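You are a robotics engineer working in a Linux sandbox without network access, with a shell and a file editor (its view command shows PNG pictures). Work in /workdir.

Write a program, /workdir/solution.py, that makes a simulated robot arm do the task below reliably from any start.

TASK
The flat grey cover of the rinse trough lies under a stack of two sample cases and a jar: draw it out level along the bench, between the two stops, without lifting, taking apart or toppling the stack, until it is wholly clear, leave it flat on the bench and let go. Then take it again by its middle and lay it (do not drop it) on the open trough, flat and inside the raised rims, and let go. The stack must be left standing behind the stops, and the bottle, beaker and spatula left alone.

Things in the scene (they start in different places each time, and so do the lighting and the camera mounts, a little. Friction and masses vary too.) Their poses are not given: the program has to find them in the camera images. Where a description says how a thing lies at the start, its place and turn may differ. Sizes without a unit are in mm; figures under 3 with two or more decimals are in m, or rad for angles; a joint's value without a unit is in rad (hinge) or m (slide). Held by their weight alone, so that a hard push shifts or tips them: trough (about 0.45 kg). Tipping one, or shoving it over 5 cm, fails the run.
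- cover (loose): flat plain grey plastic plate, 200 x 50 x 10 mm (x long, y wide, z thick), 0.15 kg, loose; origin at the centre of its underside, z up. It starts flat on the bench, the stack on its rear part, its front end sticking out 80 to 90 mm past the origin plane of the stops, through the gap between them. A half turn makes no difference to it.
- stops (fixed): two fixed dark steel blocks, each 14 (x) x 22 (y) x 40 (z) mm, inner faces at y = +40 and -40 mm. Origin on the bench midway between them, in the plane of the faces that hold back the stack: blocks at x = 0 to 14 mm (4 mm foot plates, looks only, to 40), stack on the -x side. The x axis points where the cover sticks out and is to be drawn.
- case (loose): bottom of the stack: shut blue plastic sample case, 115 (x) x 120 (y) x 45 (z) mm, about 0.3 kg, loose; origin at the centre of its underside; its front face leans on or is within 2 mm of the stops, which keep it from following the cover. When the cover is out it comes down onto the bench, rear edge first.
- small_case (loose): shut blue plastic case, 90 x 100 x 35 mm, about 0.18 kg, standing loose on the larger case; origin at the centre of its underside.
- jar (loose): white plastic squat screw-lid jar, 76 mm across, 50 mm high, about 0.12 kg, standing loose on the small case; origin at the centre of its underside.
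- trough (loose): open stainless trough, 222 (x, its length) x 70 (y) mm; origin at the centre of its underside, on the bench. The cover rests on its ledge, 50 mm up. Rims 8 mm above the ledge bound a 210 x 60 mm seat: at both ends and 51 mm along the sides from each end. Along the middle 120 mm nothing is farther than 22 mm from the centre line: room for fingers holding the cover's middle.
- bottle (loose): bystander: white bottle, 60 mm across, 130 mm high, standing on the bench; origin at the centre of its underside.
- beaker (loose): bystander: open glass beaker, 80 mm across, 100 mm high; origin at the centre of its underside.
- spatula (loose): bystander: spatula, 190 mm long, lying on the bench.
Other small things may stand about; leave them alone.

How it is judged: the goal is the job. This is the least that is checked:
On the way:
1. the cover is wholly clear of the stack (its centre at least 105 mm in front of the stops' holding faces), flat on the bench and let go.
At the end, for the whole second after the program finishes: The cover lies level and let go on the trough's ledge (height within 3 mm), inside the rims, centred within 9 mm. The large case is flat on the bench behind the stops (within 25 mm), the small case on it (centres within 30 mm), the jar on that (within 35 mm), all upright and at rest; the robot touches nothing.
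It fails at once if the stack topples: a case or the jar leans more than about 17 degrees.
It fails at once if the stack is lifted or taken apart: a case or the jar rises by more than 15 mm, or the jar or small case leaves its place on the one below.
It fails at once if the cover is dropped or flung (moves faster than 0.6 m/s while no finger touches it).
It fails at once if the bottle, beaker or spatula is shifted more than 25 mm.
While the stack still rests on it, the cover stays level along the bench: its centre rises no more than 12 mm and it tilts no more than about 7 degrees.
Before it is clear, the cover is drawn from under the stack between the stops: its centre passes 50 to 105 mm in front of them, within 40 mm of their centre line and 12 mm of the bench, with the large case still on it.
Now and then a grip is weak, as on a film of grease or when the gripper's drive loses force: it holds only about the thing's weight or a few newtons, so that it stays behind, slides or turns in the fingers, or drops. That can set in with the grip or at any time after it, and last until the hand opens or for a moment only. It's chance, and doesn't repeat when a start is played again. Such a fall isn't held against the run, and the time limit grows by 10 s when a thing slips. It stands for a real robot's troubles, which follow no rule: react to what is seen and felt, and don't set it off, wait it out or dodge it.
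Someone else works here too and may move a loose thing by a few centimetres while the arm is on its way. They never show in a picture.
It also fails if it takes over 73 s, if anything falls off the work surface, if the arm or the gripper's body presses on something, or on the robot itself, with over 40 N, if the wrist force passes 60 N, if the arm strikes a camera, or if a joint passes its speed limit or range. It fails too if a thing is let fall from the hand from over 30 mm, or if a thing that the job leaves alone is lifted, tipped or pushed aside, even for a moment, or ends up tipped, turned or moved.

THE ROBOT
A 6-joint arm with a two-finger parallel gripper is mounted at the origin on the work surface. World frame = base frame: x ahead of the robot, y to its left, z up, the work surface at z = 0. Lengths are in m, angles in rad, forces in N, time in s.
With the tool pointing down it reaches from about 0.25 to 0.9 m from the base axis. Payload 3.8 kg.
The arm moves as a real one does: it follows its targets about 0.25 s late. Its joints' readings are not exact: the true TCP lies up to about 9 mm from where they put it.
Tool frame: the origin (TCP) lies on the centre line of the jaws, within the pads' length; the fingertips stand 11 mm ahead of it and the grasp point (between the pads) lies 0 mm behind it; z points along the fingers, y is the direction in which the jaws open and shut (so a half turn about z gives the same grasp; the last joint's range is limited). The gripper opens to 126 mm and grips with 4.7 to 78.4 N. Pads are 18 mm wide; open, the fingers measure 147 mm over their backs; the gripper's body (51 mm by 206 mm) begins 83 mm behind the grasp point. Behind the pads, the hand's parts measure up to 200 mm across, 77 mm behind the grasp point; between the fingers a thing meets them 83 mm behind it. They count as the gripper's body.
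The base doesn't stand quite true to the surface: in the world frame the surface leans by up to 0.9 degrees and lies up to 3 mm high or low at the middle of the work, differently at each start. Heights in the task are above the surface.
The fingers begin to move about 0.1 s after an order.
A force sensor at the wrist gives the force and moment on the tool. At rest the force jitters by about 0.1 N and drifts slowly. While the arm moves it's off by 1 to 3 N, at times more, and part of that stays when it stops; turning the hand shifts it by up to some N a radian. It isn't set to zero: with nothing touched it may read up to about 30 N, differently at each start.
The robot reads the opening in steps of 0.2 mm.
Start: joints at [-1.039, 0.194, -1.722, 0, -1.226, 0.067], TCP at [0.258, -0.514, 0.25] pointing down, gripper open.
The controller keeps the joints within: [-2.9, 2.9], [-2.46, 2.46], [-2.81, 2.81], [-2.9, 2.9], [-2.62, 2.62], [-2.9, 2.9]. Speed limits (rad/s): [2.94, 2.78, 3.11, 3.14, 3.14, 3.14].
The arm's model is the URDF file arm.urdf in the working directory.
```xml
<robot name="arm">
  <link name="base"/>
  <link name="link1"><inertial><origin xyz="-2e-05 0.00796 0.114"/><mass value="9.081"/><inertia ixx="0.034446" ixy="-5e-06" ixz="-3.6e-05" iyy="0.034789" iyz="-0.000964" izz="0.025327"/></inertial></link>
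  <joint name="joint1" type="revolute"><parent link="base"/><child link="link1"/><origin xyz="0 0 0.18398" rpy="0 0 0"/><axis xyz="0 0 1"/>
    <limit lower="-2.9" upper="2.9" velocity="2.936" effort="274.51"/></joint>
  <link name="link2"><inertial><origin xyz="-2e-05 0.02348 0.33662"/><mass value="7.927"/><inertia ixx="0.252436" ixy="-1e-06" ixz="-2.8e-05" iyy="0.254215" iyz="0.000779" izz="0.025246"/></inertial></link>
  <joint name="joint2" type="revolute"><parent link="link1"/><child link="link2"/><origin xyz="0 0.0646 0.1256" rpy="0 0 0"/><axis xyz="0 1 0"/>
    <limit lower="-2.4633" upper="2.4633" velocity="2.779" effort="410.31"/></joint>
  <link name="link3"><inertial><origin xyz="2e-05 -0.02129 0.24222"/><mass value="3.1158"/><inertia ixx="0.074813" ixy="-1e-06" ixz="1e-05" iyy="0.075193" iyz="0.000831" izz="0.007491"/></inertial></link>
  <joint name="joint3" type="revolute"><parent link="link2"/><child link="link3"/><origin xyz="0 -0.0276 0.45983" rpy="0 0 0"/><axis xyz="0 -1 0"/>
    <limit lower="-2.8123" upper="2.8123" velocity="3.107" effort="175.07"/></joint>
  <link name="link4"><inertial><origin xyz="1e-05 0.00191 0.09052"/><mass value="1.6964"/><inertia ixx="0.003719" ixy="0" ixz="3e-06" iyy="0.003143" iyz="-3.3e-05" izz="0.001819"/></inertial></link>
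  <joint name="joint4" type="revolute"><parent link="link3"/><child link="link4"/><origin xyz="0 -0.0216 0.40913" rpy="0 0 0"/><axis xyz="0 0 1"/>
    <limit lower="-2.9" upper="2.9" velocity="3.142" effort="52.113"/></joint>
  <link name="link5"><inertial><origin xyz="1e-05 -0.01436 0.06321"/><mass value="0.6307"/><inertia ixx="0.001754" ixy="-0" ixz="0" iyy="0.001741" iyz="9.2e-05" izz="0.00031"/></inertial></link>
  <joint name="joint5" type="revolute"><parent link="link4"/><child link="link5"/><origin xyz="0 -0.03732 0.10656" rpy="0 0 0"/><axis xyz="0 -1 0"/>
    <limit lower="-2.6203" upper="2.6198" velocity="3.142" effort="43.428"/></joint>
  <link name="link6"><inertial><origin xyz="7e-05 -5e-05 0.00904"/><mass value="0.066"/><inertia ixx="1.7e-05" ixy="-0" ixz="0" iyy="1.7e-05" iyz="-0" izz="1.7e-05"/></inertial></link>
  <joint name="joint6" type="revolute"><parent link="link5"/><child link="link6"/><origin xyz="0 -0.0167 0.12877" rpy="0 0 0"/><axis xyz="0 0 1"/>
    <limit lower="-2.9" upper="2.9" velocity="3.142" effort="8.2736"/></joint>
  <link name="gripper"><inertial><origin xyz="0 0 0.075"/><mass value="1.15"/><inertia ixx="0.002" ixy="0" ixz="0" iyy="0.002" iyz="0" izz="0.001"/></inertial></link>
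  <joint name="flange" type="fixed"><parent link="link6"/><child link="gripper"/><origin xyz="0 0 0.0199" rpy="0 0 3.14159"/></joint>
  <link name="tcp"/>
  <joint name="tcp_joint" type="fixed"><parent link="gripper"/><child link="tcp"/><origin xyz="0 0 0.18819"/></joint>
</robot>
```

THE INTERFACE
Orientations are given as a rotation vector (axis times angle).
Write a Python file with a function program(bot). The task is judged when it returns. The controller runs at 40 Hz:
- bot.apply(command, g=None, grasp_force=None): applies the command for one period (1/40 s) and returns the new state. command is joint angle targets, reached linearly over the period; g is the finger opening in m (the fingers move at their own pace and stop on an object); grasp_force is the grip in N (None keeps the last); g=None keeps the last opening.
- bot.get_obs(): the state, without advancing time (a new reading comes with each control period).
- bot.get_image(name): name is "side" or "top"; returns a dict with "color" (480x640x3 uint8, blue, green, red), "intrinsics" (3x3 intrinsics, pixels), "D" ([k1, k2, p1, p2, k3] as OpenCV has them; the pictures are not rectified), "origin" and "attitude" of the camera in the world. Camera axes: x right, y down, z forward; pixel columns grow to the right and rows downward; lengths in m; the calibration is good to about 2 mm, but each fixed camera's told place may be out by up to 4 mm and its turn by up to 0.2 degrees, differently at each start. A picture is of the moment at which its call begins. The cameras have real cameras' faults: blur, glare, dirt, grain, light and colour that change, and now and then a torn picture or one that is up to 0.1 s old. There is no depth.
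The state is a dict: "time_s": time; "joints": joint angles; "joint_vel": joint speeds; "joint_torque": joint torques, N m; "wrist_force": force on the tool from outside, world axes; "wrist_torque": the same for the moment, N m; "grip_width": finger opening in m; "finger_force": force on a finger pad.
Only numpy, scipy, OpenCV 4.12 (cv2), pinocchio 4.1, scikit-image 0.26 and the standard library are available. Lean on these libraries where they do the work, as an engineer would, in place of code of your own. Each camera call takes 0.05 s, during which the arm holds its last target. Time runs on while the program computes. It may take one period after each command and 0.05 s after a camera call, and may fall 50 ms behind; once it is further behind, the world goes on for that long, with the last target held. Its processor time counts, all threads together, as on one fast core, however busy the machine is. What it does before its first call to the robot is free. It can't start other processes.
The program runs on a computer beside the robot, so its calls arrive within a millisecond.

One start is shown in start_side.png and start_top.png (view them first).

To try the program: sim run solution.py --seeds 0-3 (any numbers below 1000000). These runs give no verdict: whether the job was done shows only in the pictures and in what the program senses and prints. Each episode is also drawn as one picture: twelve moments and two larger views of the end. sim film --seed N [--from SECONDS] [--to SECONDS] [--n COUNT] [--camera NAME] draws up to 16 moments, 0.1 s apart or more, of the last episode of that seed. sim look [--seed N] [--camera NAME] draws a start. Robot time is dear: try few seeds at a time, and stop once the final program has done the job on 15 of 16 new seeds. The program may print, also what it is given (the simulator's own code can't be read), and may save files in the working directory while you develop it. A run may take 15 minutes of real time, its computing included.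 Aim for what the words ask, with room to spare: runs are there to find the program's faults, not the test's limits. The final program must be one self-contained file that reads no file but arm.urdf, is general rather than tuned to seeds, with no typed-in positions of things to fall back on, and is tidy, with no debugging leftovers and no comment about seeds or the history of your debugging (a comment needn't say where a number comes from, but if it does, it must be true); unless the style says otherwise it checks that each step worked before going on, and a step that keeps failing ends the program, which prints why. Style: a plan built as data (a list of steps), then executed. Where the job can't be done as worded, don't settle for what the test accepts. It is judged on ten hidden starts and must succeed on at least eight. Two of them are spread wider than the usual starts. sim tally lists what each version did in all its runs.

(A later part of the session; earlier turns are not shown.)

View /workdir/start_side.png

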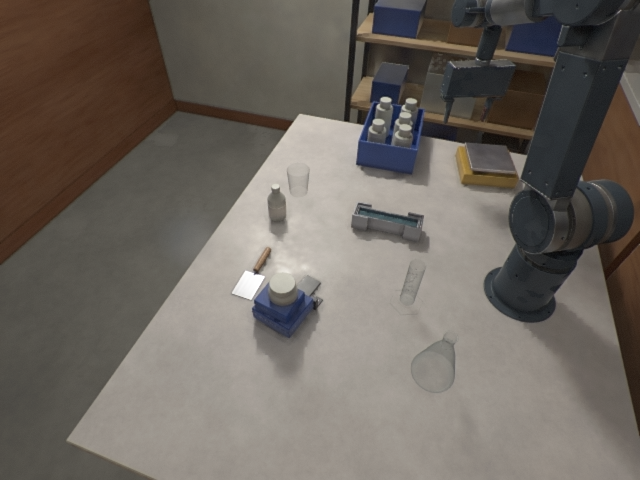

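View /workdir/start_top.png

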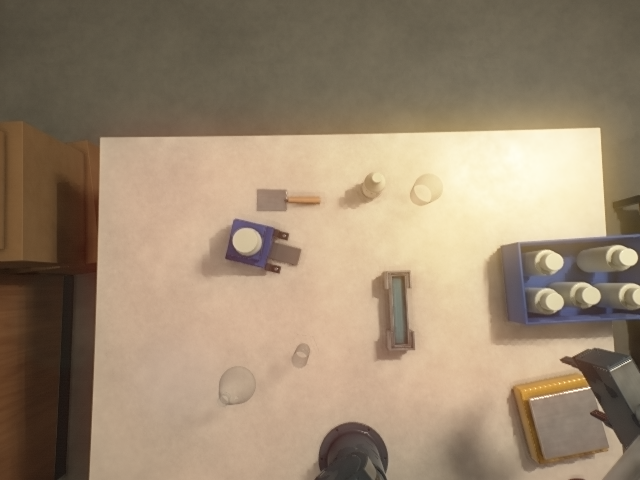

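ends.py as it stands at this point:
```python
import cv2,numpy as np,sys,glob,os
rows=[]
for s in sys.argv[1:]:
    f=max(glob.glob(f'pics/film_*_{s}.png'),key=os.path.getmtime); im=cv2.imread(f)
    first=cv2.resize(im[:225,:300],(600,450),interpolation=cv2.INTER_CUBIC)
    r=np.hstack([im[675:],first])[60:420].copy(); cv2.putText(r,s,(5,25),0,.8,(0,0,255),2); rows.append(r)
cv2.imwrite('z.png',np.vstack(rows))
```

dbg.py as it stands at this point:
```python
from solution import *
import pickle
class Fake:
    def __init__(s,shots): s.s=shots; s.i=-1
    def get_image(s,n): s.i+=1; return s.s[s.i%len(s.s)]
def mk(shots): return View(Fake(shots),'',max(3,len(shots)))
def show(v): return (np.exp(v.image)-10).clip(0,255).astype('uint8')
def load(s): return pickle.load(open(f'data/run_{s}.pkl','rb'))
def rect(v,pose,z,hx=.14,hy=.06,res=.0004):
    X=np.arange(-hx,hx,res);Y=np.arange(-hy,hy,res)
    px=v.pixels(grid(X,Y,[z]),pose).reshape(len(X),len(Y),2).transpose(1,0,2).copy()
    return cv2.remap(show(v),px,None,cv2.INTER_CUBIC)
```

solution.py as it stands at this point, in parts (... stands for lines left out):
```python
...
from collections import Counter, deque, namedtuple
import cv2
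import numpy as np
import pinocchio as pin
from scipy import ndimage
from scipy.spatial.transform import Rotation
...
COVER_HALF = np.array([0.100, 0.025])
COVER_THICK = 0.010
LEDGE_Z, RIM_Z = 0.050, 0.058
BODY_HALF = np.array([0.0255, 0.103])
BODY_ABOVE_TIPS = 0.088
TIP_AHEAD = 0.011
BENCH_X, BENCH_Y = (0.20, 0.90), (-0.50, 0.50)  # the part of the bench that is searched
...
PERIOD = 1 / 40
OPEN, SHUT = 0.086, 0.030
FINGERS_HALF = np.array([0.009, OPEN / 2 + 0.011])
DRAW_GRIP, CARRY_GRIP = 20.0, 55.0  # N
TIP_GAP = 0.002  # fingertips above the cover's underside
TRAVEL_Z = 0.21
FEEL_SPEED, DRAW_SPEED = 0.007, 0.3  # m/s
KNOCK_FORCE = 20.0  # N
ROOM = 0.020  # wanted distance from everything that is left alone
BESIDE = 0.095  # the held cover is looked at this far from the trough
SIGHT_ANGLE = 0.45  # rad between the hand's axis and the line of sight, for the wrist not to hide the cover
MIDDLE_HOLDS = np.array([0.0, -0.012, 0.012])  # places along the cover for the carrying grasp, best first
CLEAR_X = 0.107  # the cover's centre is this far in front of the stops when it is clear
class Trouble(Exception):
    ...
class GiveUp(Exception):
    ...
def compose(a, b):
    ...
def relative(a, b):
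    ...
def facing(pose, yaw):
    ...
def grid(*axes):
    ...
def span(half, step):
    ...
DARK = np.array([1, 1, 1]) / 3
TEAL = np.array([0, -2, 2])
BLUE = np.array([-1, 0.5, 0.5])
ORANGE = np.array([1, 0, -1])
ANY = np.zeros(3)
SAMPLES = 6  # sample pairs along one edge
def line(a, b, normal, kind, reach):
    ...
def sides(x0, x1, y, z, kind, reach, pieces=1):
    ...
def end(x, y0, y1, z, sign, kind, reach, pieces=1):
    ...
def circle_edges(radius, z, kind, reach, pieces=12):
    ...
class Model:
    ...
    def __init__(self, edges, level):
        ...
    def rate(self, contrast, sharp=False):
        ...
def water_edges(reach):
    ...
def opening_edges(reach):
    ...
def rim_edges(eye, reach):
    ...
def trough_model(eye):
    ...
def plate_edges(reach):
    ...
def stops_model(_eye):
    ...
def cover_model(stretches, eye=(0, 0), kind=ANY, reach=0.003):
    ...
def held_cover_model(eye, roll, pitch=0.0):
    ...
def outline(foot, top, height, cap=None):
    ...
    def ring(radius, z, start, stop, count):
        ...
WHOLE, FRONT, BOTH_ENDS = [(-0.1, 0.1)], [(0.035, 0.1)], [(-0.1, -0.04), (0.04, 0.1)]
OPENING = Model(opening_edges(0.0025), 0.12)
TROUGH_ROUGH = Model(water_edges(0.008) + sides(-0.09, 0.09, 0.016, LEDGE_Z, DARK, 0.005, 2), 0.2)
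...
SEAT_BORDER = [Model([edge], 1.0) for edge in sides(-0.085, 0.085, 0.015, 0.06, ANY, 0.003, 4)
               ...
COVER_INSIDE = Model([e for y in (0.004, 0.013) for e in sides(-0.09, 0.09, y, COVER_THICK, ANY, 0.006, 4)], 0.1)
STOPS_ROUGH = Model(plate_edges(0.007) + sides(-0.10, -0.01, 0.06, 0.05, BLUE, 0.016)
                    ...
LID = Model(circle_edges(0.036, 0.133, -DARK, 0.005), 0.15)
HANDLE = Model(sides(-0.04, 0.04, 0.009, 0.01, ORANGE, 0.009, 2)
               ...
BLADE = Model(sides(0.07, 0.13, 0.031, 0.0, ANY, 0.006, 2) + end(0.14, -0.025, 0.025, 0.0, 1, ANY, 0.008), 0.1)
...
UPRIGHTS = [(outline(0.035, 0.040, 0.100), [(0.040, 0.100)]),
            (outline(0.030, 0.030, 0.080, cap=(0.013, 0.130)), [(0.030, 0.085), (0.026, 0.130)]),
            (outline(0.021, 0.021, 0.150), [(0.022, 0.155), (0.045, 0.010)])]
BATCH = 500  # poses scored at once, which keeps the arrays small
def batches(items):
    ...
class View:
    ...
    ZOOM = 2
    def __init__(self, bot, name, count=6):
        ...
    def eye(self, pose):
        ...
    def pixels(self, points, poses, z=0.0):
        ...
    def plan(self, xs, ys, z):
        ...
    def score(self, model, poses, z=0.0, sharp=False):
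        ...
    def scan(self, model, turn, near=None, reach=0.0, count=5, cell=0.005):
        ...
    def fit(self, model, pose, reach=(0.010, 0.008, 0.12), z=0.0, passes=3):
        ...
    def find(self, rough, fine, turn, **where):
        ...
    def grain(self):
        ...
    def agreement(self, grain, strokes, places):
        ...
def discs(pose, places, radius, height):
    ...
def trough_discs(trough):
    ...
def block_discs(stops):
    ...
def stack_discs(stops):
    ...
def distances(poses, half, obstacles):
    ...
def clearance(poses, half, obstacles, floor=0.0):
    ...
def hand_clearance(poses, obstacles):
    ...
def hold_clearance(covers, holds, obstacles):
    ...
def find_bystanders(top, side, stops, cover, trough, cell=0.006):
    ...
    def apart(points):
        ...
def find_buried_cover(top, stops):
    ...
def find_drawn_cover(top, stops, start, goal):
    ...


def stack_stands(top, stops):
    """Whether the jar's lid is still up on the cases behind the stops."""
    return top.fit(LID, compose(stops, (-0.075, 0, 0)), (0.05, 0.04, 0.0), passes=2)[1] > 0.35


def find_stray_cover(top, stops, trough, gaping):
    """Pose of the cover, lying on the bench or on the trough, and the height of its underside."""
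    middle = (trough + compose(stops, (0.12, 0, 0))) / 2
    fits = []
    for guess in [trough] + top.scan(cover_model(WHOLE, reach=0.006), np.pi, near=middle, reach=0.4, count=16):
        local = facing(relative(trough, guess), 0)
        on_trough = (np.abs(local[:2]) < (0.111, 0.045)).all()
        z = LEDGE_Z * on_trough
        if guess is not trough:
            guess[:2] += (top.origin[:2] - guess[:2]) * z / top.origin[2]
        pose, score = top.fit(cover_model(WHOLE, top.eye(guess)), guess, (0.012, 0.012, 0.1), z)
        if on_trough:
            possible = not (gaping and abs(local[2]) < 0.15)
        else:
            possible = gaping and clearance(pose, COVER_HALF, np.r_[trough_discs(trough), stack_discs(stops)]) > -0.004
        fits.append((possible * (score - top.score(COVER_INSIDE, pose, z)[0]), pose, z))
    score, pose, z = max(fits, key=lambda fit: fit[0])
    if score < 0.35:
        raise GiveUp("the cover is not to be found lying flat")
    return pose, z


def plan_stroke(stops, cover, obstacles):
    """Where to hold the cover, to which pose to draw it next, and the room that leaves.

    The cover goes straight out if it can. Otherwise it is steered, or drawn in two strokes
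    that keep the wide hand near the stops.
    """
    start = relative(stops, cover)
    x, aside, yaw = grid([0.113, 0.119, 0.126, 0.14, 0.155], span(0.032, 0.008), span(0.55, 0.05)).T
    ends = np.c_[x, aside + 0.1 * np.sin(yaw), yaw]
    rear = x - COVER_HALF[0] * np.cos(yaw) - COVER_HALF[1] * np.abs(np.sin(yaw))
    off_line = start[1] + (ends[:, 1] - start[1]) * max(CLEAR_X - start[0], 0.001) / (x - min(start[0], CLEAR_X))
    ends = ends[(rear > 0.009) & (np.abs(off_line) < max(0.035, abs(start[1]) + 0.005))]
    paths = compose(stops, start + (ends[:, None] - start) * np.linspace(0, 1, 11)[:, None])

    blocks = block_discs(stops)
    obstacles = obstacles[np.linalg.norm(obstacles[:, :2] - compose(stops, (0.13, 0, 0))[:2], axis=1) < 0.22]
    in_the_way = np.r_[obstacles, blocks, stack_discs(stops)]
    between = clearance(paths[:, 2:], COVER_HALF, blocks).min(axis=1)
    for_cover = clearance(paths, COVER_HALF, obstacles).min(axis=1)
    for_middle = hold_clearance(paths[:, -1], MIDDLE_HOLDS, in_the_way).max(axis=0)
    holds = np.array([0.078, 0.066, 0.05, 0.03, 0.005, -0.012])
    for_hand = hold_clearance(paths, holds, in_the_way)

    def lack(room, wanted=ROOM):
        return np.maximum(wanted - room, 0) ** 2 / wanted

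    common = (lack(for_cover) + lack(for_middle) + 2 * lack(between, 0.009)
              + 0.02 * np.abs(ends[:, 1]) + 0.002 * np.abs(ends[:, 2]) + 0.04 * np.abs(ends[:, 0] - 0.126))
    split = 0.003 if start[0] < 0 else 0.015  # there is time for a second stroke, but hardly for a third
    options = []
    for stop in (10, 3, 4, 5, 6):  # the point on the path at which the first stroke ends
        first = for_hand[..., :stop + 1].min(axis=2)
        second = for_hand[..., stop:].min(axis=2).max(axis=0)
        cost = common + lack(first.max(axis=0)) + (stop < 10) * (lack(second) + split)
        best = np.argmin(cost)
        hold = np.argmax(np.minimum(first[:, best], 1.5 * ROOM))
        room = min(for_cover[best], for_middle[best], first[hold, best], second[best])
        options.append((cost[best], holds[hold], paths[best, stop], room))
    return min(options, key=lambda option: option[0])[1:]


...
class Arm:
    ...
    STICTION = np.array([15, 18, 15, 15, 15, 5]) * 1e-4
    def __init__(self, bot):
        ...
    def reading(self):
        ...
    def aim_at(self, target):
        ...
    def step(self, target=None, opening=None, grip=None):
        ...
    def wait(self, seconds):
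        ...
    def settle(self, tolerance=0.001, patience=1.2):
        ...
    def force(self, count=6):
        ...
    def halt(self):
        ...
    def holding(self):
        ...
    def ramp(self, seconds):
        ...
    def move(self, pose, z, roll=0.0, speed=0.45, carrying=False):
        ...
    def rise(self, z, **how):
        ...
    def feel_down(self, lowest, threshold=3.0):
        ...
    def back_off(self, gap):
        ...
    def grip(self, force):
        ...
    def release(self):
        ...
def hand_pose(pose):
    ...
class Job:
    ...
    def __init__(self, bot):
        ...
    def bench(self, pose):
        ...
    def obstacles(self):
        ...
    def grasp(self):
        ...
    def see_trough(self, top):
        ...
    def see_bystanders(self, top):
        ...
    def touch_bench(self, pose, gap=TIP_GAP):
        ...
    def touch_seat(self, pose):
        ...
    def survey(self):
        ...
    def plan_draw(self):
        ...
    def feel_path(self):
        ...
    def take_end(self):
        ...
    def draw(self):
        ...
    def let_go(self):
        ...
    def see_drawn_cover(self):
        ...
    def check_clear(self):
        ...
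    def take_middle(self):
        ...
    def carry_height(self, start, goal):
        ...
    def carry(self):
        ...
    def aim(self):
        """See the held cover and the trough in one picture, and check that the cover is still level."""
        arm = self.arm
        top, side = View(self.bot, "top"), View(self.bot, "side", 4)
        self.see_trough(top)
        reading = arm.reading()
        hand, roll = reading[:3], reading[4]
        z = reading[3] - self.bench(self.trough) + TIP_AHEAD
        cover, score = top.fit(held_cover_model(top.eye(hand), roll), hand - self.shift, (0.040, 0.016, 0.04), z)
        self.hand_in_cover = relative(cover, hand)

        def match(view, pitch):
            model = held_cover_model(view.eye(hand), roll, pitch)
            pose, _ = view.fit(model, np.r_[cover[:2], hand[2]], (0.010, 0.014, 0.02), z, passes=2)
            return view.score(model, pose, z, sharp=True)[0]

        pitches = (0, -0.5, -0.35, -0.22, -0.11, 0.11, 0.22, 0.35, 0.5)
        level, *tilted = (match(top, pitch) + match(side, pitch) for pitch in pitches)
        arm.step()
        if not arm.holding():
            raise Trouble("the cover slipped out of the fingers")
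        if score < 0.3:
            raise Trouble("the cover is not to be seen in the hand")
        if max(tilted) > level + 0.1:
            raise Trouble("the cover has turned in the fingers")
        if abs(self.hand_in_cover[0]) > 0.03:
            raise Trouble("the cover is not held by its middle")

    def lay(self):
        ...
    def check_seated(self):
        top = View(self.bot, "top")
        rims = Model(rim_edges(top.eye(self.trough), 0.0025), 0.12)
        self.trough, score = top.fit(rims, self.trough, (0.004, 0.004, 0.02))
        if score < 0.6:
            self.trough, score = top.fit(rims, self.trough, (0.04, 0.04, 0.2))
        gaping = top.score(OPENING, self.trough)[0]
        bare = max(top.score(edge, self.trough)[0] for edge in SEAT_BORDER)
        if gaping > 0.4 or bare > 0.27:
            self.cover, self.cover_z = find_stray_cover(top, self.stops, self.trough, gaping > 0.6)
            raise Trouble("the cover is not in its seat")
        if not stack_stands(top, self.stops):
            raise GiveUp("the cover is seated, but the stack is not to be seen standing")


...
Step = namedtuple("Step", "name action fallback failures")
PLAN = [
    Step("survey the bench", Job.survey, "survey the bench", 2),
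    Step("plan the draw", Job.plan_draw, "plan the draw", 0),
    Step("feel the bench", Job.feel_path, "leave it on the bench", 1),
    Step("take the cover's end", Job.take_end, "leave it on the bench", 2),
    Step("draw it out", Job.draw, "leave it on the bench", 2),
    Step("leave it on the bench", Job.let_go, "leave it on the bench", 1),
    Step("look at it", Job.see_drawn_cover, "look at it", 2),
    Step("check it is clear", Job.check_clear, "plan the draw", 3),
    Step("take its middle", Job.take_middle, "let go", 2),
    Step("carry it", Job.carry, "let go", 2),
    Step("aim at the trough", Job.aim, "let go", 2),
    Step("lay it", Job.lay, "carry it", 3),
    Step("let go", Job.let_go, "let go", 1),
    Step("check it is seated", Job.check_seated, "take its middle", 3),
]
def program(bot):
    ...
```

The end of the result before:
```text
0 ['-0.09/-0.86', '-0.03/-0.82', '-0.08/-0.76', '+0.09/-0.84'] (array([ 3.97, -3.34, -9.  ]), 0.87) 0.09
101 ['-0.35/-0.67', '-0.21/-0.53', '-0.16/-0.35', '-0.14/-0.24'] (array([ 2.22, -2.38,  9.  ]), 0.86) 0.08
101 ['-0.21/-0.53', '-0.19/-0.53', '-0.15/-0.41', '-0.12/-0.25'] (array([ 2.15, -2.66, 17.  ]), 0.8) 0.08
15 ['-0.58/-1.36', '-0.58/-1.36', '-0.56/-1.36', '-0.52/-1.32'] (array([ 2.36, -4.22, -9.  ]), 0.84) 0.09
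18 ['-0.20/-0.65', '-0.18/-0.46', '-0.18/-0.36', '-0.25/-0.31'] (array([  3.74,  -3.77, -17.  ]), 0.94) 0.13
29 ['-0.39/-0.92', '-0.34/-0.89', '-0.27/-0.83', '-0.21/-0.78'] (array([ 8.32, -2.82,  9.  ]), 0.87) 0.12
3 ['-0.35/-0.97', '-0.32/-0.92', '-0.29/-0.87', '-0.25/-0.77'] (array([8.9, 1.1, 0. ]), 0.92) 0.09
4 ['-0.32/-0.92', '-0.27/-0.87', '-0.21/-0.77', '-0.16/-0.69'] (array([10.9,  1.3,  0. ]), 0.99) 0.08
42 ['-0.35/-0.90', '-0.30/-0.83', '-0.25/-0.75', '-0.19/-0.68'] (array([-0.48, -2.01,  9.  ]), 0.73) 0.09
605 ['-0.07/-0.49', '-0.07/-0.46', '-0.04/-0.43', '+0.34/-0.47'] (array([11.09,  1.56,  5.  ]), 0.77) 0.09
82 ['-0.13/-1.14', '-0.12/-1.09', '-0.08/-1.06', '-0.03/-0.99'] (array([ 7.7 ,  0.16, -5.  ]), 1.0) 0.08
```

```bash
cd /workdir && python3 - <<'E'
s=open('solution.py').read()
def rep(a,b):
    global s
    assert s.count(a)==1,a
    s=s.replace(a,b)
rep("(0.040, 0.016, 0.04), z)","(0.040, 0.016, 0.01), z)")
rep("(0.010, 0.014, 0.02), z, passes=2)","(0.010, 0.028, 0.01), z, passes=2)")
rep("""        pitches = (0, -0.5, -0.35, -0.22, -0.11, 0.11, 0.22, 0.35, 0.5)
        level, *tilted = (match(top, pitch) + match(side, pitch) for pitch in pitches)
""","""        level, tilted = (max(match(top, pitch) + match(side, pitch) for pitch in pitches)
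                         for pitches in ((-0.11, 0, 0.11), (-0.5, -0.35, -0.22, 0.22, 0.35, 0.5)))
""")
rep("if max(tilted) > level + 0.1:","if tilted > level + 0.1:")
open('solution.py','w').write(s)
E
sim run solution.py --seeds 605 | grep -v -e ': done' -e printed -e drawn, | sed 's/(forces smoothed.*limit)//';  sim run solution.py --seeds 608-610 | tee data/val_c.txt | grep -v -e ': done' -e printed -e drawn, | sed 's/(forces smoothed.*limit)//'; python3 ends.py 605 608 609 610
```

View /workdir/z.png

```text
seed 605: ran (41.79 s, 3.34 s of it while the program computed)
  peaks : {'wrist_N': 21.67, 'joint_speed': 0.65}
             the next stroke goes to 126 mm and leaves 33 mm of room
             the cover came to rest +2.5 mm from the ledge's expected height
    The cover is on the trough.
1 run
seed 608: ran (33.56 s, 4.08 s of it while the program computed)
  peaks : {'wrist_N': 20.41, 'joint_speed': 0.67}; upsets: ['trough was moved 16 mm at 3.4 s']
             the next stroke goes to 126 mm and leaves 36 mm of room
     27.8 s  carry it: the cover slipped out of the fingers
    Giving up at 'check it is seated': the cover is not to be found lying flat.
seed 609: ran (58.56 s, 4.81 s of it while the program computed)
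  peaks : {'wrist_N': 16.14, 'joint_speed': 0.63}; upsets: ['trough was moved 28 mm at 3.0 s']
             the next stroke goes to 126 mm and leaves 38 mm of room
     16.3 s  draw it out: the cover slipped out of the fingers
     20.9 s  check it is clear: the cover's centre is only -12 mm in front of the stops
             the next stroke goes to 126 mm and leaves 38 mm of room
             the cover came to rest +0.9 mm from the ledge's expected height
    The cover is on the trough.
seed 610: ran (40.03 s, 4.05 s of it while the program computed)
  peaks : {'wrist_N': 20.36, 'joint_speed': 0.69}
             the next stroke goes to 126 mm and leaves 33 mm of room
             the cover came to rest +2.0 mm from the ledge's expected height
    The cover is on the trough.
3 run
```

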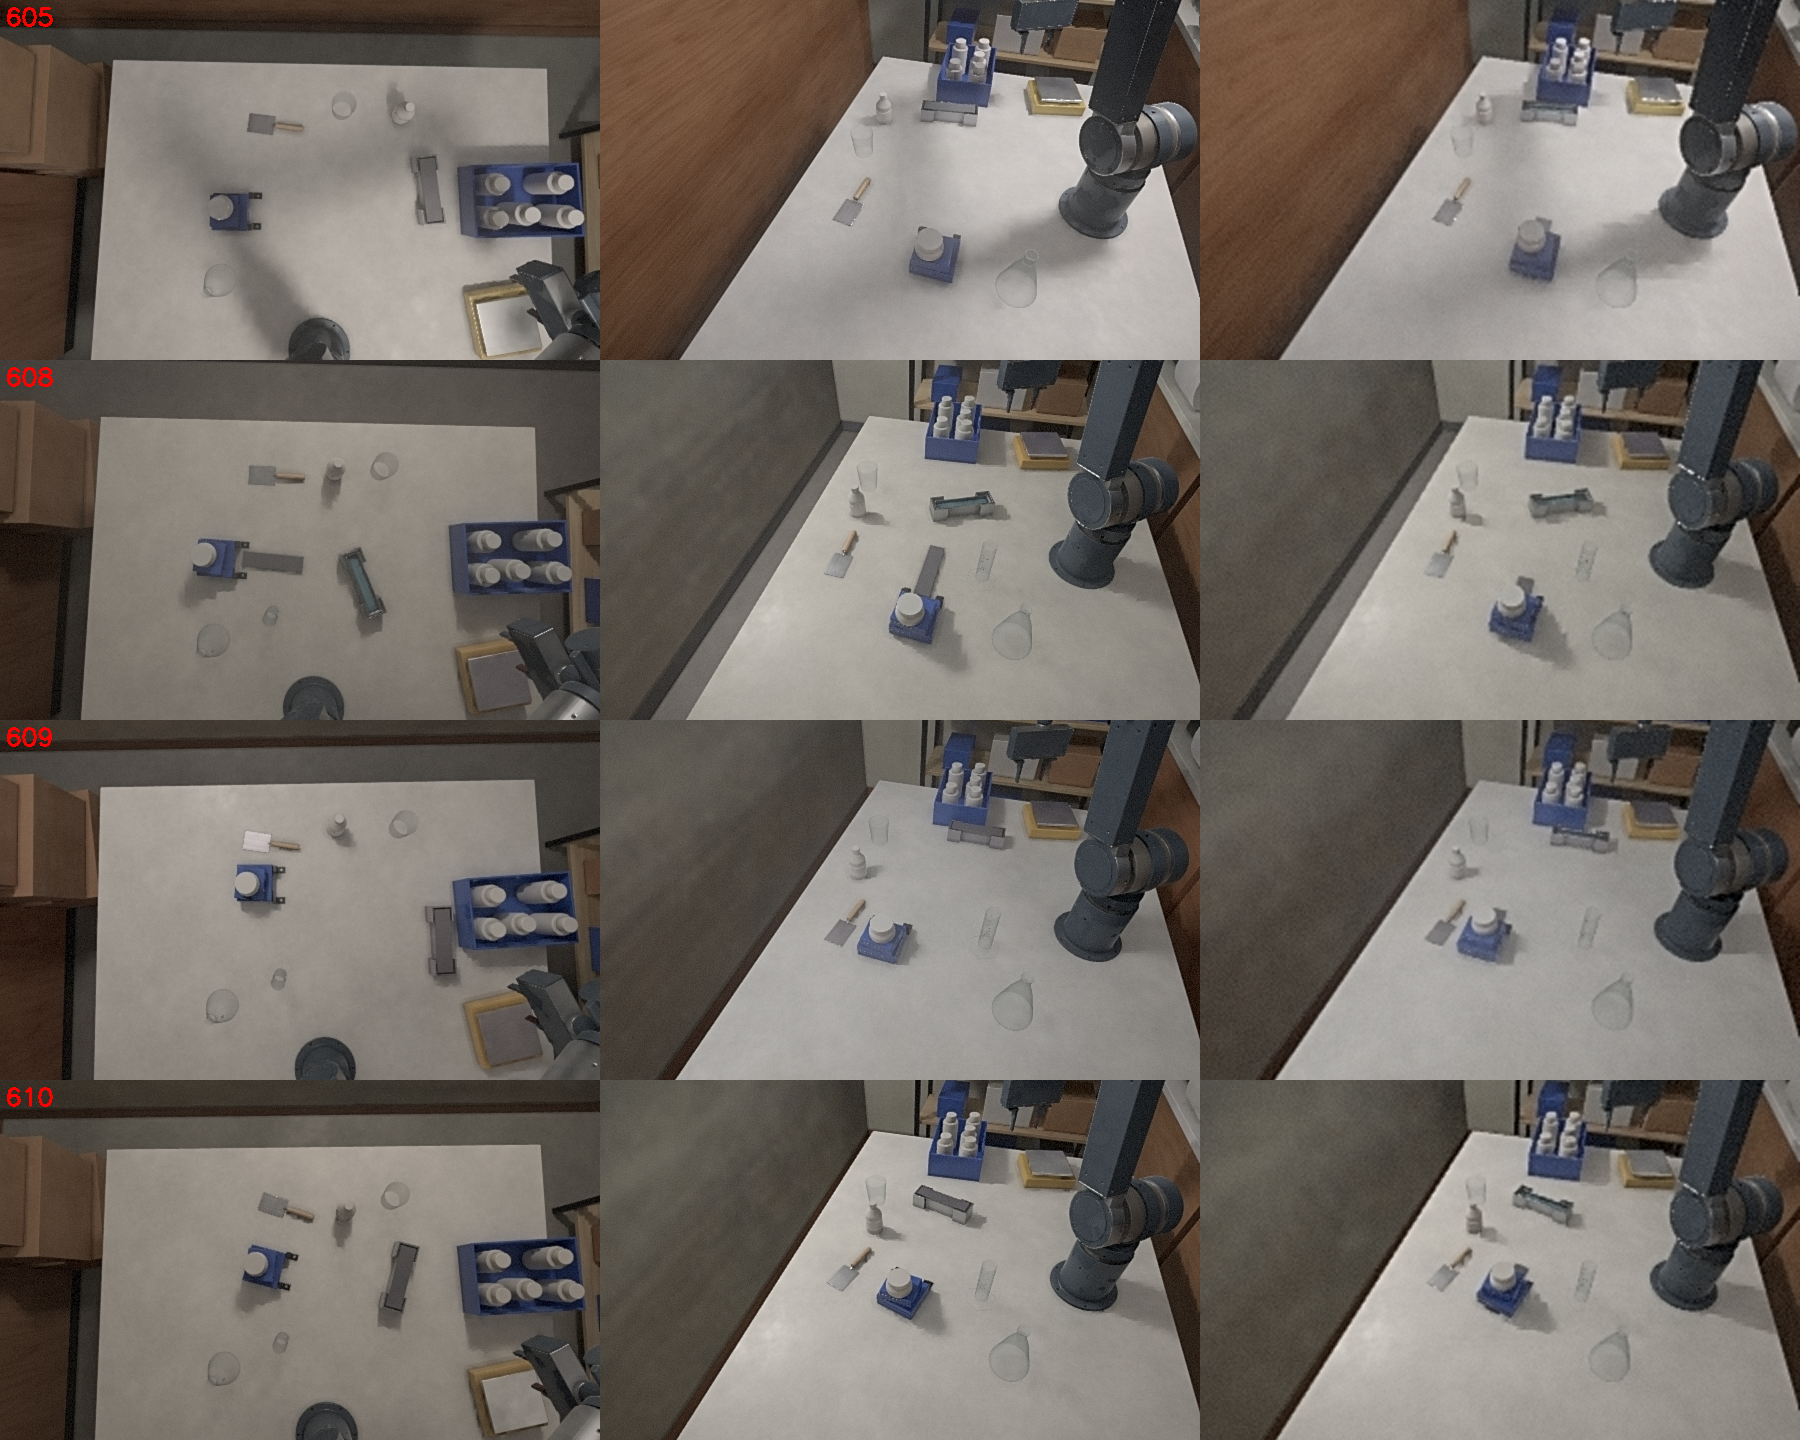

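```bash
cd /workdir && echo 'PLAN[:]=PLAN[:7]' > inject.py; ./goi.sh 608; cat > t22.py <<'E'
from dbg import *
import glob,re,time
np.set_printoptions(precision=3,suppress=True,linewidth=200)
for fn in sorted(glob.glob('data/run_*.pkl')):
    s=re.findall(r'\d+',fn)[0]
    try: L,P=load(s)
    except Exception: continue
    T=[p for p in P if p[0]=='top' and len(p[3])>3]; a=mk(T[0][3]); st=a.find(STOPS_ROUGH,stops_model,2*np.pi,count=10)[0]
    tr=None; txt=[]
    for p in T[1:]:
        k=np.searchsorted(L[:,0],p[1])
        v=mk(p[3]); t,sc=v.find(TROUGH_ROUGH,trough_model,np.pi,**({} if tr is None else dict(near=tr,reach=.08)))
        last=p is T[-1] and len(T)>3
        if not last: tr=t
        if abs(L[k-1,19]-.05)<.004: continue
        rims=Model(rim_edges(v.eye(tr),.0025),.12); t,rs=v.fit(rims,tr,(.004,.004,.02))
        g=v.score(OPENING,t)[0]; b=max(v.score(e,t)[0] for e in SEAT_BORDER); w=v.score(Model(water_edges(.005),.12),t)[0]
        try: r=find_stray_cover(v,st,t,g>.6); r=(relative(st,r[0]),r[1])
        except GiveUp: r='GIVEUP'
        print(s,'t%.0f'%p[1],'rims %.2f gap %.2f bare %.2f water %.2f rough %.2f'%(rs,g,b,w,v.score(TROUGH_ROUGH,t)[0]),r)
E
export OMP_NUM_THREADS=1 OPENBLAS_NUM_THREADS=1; python3 t22.py
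```

```text
seed 608: ran (22.48 s, 3.76 s of it while the program computed)
  peaks : {'wrist_N': 20.41, 'joint_speed': 0.64}; upsets: ['trough was moved 16 mm at 4.1 s']
             the next stroke goes to 126 mm and leaves 36 mm of room
    The cover is on the trough.
seed 608 drawn, picture: /workdir/pics/film_68_608.png
0 t17 rims 0.99 gap 1.00 bare 0.72 water 0.98 rough 0.96 (array([ 0.629,  0.06 , -4.376]), np.float64(0.0))
0 t36 rims 0.99 gap 1.00 bare 0.72 water 0.98 rough 0.96 (array([ 0.123, -0.046, -3.438]), np.float64(0.0))
0 t55 rims 0.96 gap -0.04 bare 0.01 water 0.10 rough 0.12 (array([ 0.402, -0.11 , -4.261]), np.float64(0.05))
1 t18 rims 0.85 gap 0.99 bare 0.69 water 0.95 rough 0.91 (array([ 0.12 ,  0.001, -3.143]), np.float64(0.0))
101 t19 rims 0.84 gap 1.00 bare 0.48 water 0.86 rough 0.84 (array([ 0.597, -0.166, -4.726]), np.float64(0.0))
101 t37 rims 0.85 gap 1.00 bare 0.49 water 0.87 rough 0.84 (array([ 0.136, -0.049, -3.498]), np.float64(0.0))
101 t70 rims 0.89 gap 0.13 bare 0.03 water -0.05 rough -0.07 (array([ 0.444, -0.212, -1.86 ]), np.float64(0.05))
12 t20 rims 0.91 gap 1.00 bare 0.81 water 0.88 rough 0.90 (array([ 0.122,  0.02 , -2.853]), np.float64(0.0))
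15 t19 rims 0.82 gap 1.00 bare 0.71 water 0.95 rough 0.92 GIVEUP
15 t36 rims 0.82 gap 1.00 bare 0.71 water 0.96 rough 0.93 (array([ 0.112, -0.028, -3.61 ]), np.float64(0.0))
15 t56 rims 0.88 gap -0.11 bare 0.01 water 0.08 rough 0.04 (array([ 0.226,  0.002, -3.99 ]), np.float64(0.05))
18 t20 rims 0.93 gap 0.95 bare 0.54 water 0.99 rough 0.73 (array([ 0.126, -0.002, -3.156]), np.float64(0.0))
18 t39 rims 0.95 gap -0.31 bare 0.02 water -0.11 rough -0.13 (array([ 0.475,  0.078, -1.818]), np.float64(0.05))
2 t19 rims 0.83 gap 1.00 bare 0.62 water 0.99 rough 0.94 (array([ 0.127, -0.007, -3.276]), np.float64(0.0))
29 t22 rims 0.89 gap 1.00 bare 0.68 water 0.96 rough 0.96 (array([ 0.125,  0.023, -2.798]), np.float64(0.0))
29 t41 rims 0.89 gap 0.14 bare 0.01 water -0.05 rough 0.17 (array([ 0.524,  0.21 , -1.62 ]), np.float64(0.05))
3 t21 rims 0.92 gap 0.98 bare 0.43 water 0.97 rough 0.91 (array([ 0.124,  0.002, -3.168]), np.float64(0.0))
3 t40 rims 0.91 gap 0.05 bare 0.01 water 0.14 rough 0.28 (array([ 0.346, -0.042, -1.815]), np.float64(0.05))
4 t18 rims 0.93 gap 0.92 bare 0.49 water 0.66 rough 0.65 (array([ 0.669,  0.107, -4.41 ]), np.float64(0.0))
4 t35 rims 0.92 gap 0.92 bare 0.49 water 0.66 rough 0.64 (array([ 0.124, -0.002, -3.133]), np.float64(0.0))
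4 t48 rims 0.93 gap 0.92 bare 0.48 water 0.67 rough 0.64 (array([ 0.124, -0.003, -3.133]), np.float64(0.0))
4 t67 rims 0.97 gap -0.11 bare 0.02 water 0.28 rough 0.23 (array([ 0.475,  0.04 , -1.62 ]), np.float64(0.05))
42 t18 rims 0.84 gap 0.69 bare 0.56 water 0.85 rough 0.68 (array([ 0.612, -0.208, -4.782]), np.float64(0.0))
42 t35 rims 0.84 gap 0.69 bare 0.56 water 0.85 rough 0.68 (array([ 0.119, -0.011, -3.266]), np.float64(0.0))
42 t55 rims 0.90 gap -0.09 bare 0.02 water 0.10 rough 0.07 (array([ 0.44 , -0.072, -4.486]), np.float64(0.05))
501 t19 rims 0.89 gap 0.86 bare 0.66 water 0.99 rough 0.82 GIVEUP
6 t19 rims 0.88 gap 0.99 bare 0.63 water 0.99 rough 0.88 (array([ 0.124, -0.   , -3.152]), np.float64(0.0))
605 t20 rims 0.96 gap 0.85 bare 0.62 water 0.99 rough 0.73 (array([ 0.123,  0.   , -3.146]), np.float64(0.0))
608 t19 rims 0.93 gap 0.55 bare 0.42 water 0.99 rough 0.69 GIVEUP
74 t18 rims 0.93 gap 1.00 bare 0.43 water 0.99 rough 0.96 (array([ 0.124, -0.002, -3.098]), np.float64(0.0))
8 t23 rims 0.85 gap 0.97 bare 0.56 water 0.93 rough 0.86 (array([ 0.11 , -0.02 , -3.342]), np.float64(0.0))
82 t20 rims 0.84 gap 0.84 bare 0.50 water 0.14 rough 0.48 (array([ 0.516, -0.36 , -4.955]), np.float64(0.0))
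82 t35 rims 0.84 gap 0.87 bare 0.50 water 0.16 rough 0.49 (array([ 0.111,  0.03 , -2.746]), np.float64(0.0))
82 t55 rims 0.90 gap -0.08 bare 0.02 water 0.12 rough 0.11 (array([ 0.254, -0.24 , -5.033]), np.float64(0.05))
```

```bash
cd /workdir && python3 - <<'E'
s=open('solution.py').read()
def rep(a,b):
    global s
    assert s.count(a)==1,a
    s=s.replace(a,b)
rep('''    """Pose of the cover, lying on the bench or on the trough, and the height of its underside."""
''','''    """Pose of the cover, lying on the bench or on the trough, and the height of its underside.

    `gaping` is how well the trough's opening shows. Where that leaves doubt, both places compete.
    """
''')
rep("possible = not (gaping and abs(local[2]) < 0.15)","possible = gaping < 0.6 or abs(local[2]) > 0.15")
rep("""            possible = gaping and clearance(pose, COVER_HALF, np.r_[trough_discs(trough), stack_discs(stops)]) > -0.004
""","""            room = clearance(pose, COVER_HALF, np.r_[trough_discs(trough), stack_discs(stops)])
            possible = gaping > 0.2 and room > -0.004
""")
rep("self.trough, gaping > 0.6)","self.trough, gaping)")
open('solution.py','w').write(s)
d=s[s.index("def find_stray_cover"):s.index("def plan_stroke")].replace("    score, pose, z = max(","    print('   ',[(round(float(f[0]),2),f[2]) for f in sorted(fits,key=lambda f:-f[0])[:1]], 'best trough %.2f'%max(f[0] for f in fits if f[2]>0), 'bench', sorted({round(float(f[0]),2) for f in fits if f[2]==0})[::-1][:3],end=' ')\n    score, pose, z = max(")
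t=open('t22.py').read().replace("np.set_print",d+"np.set_print").replace("g>.6",".4").replace("print(s,'t%.0f'%p[1],'rims %.2f gap %.2f bare %.2f water %.2f rough %.2f'%(rs,g,b,w,v.score(TROUGH_ROUGH,t)[0]),r)","print(s,'t%.0f gap %.2f'%(p[1],g),r[0])")
open('t23.py','w').write(t)
E
export OMP_NUM_THREADS=1 OPENBLAS_NUM_THREADS=1; python3 t23.py | sed 's/np.float64//g'
```

```text
    [(0.61, (0.0))] best trough 0.12 bench [0.61, 0.6, -0.0] 0 t17 gap 1.00 [ 0.629  0.06  -4.376]
    [(0.68, (0.0))] best trough 0.12 bench [0.68, 0.61, 0.6] 0 t36 gap 1.00 [ 0.123 -0.046 -3.438]
    [(0.85, (0.05))] best trough 0.85 bench [0.6, 0.15, 0.08] 0 t55 gap -0.04 [ 0.402 -0.11  -4.261]
    [(0.85, (0.0))] best trough 0.04 bench [0.85, 0.71, 0.67] 1 t18 gap 0.99 [ 0.12   0.001 -3.143]
    [(0.43, (0.0))] best trough 0.20 bench [0.43, 0.39, 0.12] 101 t19 gap 1.00 [ 0.597 -0.166 -4.726]
    [(0.86, (0.0))] best trough 0.20 bench [0.86, 0.4, 0.13] 101 t37 gap 1.00 [ 0.136 -0.049 -3.498]
    [(0.86, (0.05))] best trough 0.86 bench [0.43, 0.39, 0.1] 101 t70 gap 0.13 [ 0.444 -0.212 -1.86 ]
    [(0.89, (0.0))] best trough 0.15 bench [0.89, -0.0] 12 t20 gap 1.00 [ 0.122  0.02  -2.853]
    [(0.18, (0.05))] best trough 0.18 bench [0.0] 15 t19 gap 1.00 G
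    [(0.88, (0.0))] best trough 0.19 bench [0.88, 0.0] 15 t36 gap 1.00 [ 0.112 -0.028 -3.61 ]
    [(0.83, (0.05))] best trough 0.83 bench [0.04, -0.0, -0.02] 15 t56 gap -0.11 [ 0.226  0.002 -3.99 ]
    [(0.73, (0.0))] best trough 0.13 bench [0.73, 0.65, 0.38] 18 t20 gap 0.95 [ 0.126 -0.002 -3.156]
    [(0.74, (0.05))] best trough 0.74 bench [0.39, 0.36, 0.03] 18 t39 gap -0.31 [ 0.475  0.078 -1.818]
    [(0.82, (0.0))] best trough 0.01 bench [0.82, 0.7, 0.69] 2 t19 gap 1.00 [ 0.127 -0.007 -3.276]
    [(0.81, (0.0))] best trough 0.11 bench [0.81, -0.0] 29 t22 gap 1.00 [ 0.125  0.023 -2.798]
    [(0.73, (0.05))] best trough 0.73 bench [0.17, 0.08, 0.05] 29 t41 gap 0.14 [ 0.524  0.21  -1.62 ]
    [(0.78, (0.0))] best trough 0.11 bench [0.78, 0.26, 0.0] 3 t21 gap 0.98 [ 0.124  0.002 -3.168]
    [(0.84, (0.05))] best trough 0.84 bench [0.34, 0.26, 0.19] 3 t40 gap 0.05 [ 0.346 -0.042 -1.815]
    [(0.58, (0.0))] best trough 0.28 bench [0.58, 0.57, 0.0] 4 t18 gap 0.92 [ 0.669  0.107 -4.41 ]
    [(0.88, (0.0))] best trough 0.28 bench [0.88, 0.59, 0.57] 4 t35 gap 0.92 [ 0.124 -0.002 -3.133]
    [(0.87, (0.0))] best trough 0.28 bench [0.87, 0.58, 0.57] 4 t48 gap 0.92 [ 0.124 -0.003 -3.133]
    [(0.8, (0.05))] best trough 0.80 bench [0.58, 0.56, -0.0] 4 t67 gap -0.11 [ 0.475  0.04  -1.62 ]
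    [(0.54, (0.0))] best trough 0.14 bench [0.54, 0.53, 0.05] 42 t18 gap 0.69 [ 0.612 -0.208 -4.782]
    [(0.8, (0.0))] best trough 0.14 bench [0.8, 0.54, 0.53] 42 t35 gap 0.69 [ 0.119 -0.011 -3.266]
    [(0.85, (0.05))] best trough 0.85 bench [0.55, 0.53, 0.07] 42 t55 gap -0.09 [ 0.44  -0.072 -4.486]
    [(0.19, (0.0))] best trough 0.13 bench [0.19, 0.17, 0.14] 501 t19 gap 0.86 G
    [(0.86, (0.0))] best trough 0.23 bench [0.86, 0.64, 0.07] 6 t19 gap 0.99 [ 0.124 -0.    -3.152]
    [(0.79, (0.0))] best trough 0.13 bench [0.79, 0.34, 0.17] 605 t20 gap 0.85 [ 0.123  0.    -3.146]
    [(0.81, (0.0))] best trough 0.18 bench [0.81, 0.63, 0.23] 608 t19 gap 0.55 [ 0.123  0.001 -3.162]
    [(0.73, (0.0))] best trough 0.02 bench [0.73, 0.57, 0.54] 74 t18 gap 1.00 [ 0.124 -0.002 -3.098]
    [(0.83, (0.0))] best trough 0.19 bench [0.83, 0.54, 0.5] 8 t23 gap 0.97 [ 0.11  -0.02  -3.342]
    [(0.45, (0.0))] best trough 0.23 bench [0.45, 0.39, 0.14] 82 t20 gap 0.84 [ 0.516 -0.36  -4.955]
    [(0.88, (0.0))] best trough 0.23 bench [0.88, 0.45, 0.39] 82 t35 gap 0.87 [ 0.111  0.03  -2.746]
    [(0.76, (0.05))] best trough 0.76 bench [0.45, 0.39, 0.3] 82 t55 gap -0.08 [ 0.254 -0.24  -5.033]
```

```bash
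cd /workdir && python3 - <<'E'
s=open('solution.py').read()
def rep(a,b):
    global s
    assert s.count(a)==1,a
    s=s.replace(a,b)
rep("def find_stray_cover(top, stops, trough, gaping):","def find_stray_cover(top, stops, trough, bystanders, gaping):")
rep("possible = gaping > 0.2 and room > -0.004","possible = gaping > 0.2 and room > -0.004 and clearance(pose, COVER_HALF, bystanders) > -0.012")
rep("self.trough, gaping)","self.trough, self.bystanders, gaping)")
open('solution.py','w').write(s)
d=s[s.index("def find_stray_cover"):s.index("def plan_stroke")].replace("    score, pose, z = max(","    print('best trough %.2f'%max(f[0] for f in fits if f[2]>0), 'bench', sorted({round(float(f[0]),2) for f in fits if f[2]==0})[::-1][:3],end=' ')\n    score, pose, z = max(")
t=open('t22.py').read().replace("np.set_print",d+"np.set_print").replace("g>.6","B,.4").replace("print(s,'t%.0f'%p[1],'rims %.2f gap %.2f bare %.2f water %.2f rough %.2f'%(rs,g,b,w,v.score(TROUGH_ROUGH,t)[0]),r)","print(s,'t%.0f gap %.2f'%(p[1],g),r[0])")
t=t.replace("    tr=None;","    B=find_bystanders(a,mk([p for p in P if p[0]=='side'][0][3]),st,find_buried_cover(a,st)[0],a.find(TROUGH_ROUGH,trough_model,np.pi)[0])\n    tr=None;")
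open('t23.py','w').write(t)
E
export OMP_NUM_THREADS=1 OPENBLAS_NUM_THREADS=1; python3 t23.py | sed 's/np.float64//g'; awk 'length>120' solution.py
```

```text
best trough 0.12 bench [0.0, -0.3, -0.39] 0 t17 gap 1.00 G
best trough 0.12 bench [0.68, 0.0, -0.25] 0 t36 gap 1.00 [ 0.123 -0.046 -3.438]
best trough 0.85 bench [0.15, 0.08, 0.0] 0 t55 gap -0.04 [ 0.402 -0.11  -4.261]
best trough 0.04 bench [0.85, 0.0] 1 t18 gap 0.99 [ 0.12   0.001 -3.143]
best trough 0.20 bench [0.12, 0.06, 0.04] 101 t19 gap 1.00 G
best trough 0.20 bench [0.86, 0.13, 0.05] 101 t37 gap 1.00 [ 0.136 -0.049 -3.498]
best trough 0.86 bench [0.1, 0.06, 0.05] 101 t70 gap 0.13 [ 0.444 -0.212 -1.86 ]
best trough 0.15 bench [0.89, -0.0] 12 t20 gap 1.00 [ 0.122  0.02  -2.853]
best trough 0.18 bench [0.0] 15 t19 gap 1.00 G
best trough 0.19 bench [0.88, 0.0] 15 t36 gap 1.00 [ 0.112 -0.028 -3.61 ]
best trough 0.83 bench [-0.0] 15 t56 gap -0.11 [ 0.226  0.002 -3.99 ]
best trough 0.13 bench [0.73, 0.65, 0.01] 18 t20 gap 0.95 [ 0.126 -0.002 -3.156]
best trough 0.74 bench [0.03, 0.0, -0.03] 18 t39 gap -0.31 [ 0.475  0.078 -1.818]
best trough 0.01 bench [0.82, 0.0] 2 t19 gap 1.00 [ 0.127 -0.007 -3.276]
best trough 0.11 bench [0.81, -0.0] 29 t22 gap 1.00 [ 0.125  0.023 -2.798]
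best trough 0.73 bench [0.08, 0.05, -0.0] 29 t41 gap 0.14 [ 0.524  0.21  -1.62 ]
best trough 0.11 bench [0.78, 0.0] 3 t21 gap 0.98 [ 0.124  0.002 -3.168]
best trough 0.84 bench [0.34, 0.19, 0.0] 3 t40 gap 0.05 [ 0.346 -0.042 -1.815]
best trough 0.28 bench [0.0, -0.22, -0.32] 4 t18 gap 0.92 G
best trough 0.28 bench [0.88, 0.0, -0.23] 4 t35 gap 0.92 [ 0.124 -0.002 -3.133]
best trough 0.28 bench [0.87, 0.0, -0.22] 4 t48 gap 0.92 [ 0.124 -0.003 -3.133]
best trough 0.80 bench [0.0, -0.21, -0.32] 4 t67 gap -0.11 [ 0.475  0.04  -1.62 ]
best trough 0.14 bench [0.0, -0.1, -0.11] 42 t18 gap 0.69 G
best trough 0.14 bench [0.8, 0.0, -0.11] 42 t35 gap 0.69 [ 0.119 -0.011 -3.266]
best trough 0.85 bench [0.0, -0.09, -0.11] 42 t55 gap -0.09 [ 0.44  -0.072 -4.486]
best trough 0.13 bench [0.17, 0.14, 0.01] 501 t19 gap 0.86 G
best trough 0.23 bench [0.86, 0.02, -0.0] 6 t19 gap 0.99 [ 0.124 -0.    -3.152]
best trough 0.13 bench [0.79, 0.17, 0.0] 605 t20 gap 0.85 [ 0.123  0.    -3.146]
best trough 0.18 bench [0.81, 0.63, -0.0] 608 t19 gap 0.55 [ 0.123  0.001 -3.162]
best trough 0.02 bench [0.73, 0.1, 0.06] 74 t18 gap 1.00 [ 0.124 -0.002 -3.098]
best trough 0.19 bench [0.83, -0.0] 8 t23 gap 0.97 [ 0.11  -0.02  -3.342]
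best trough 0.23 bench [0.0] 82 t20 gap 0.84 G
best trough 0.23 bench [0.88, 0.0] 82 t35 gap 0.87 [ 0.111  0.03  -2.746]
best trough 0.76 bench [0.0] 82 t55 gap -0.08 [ 0.254 -0.24  -5.033]
```

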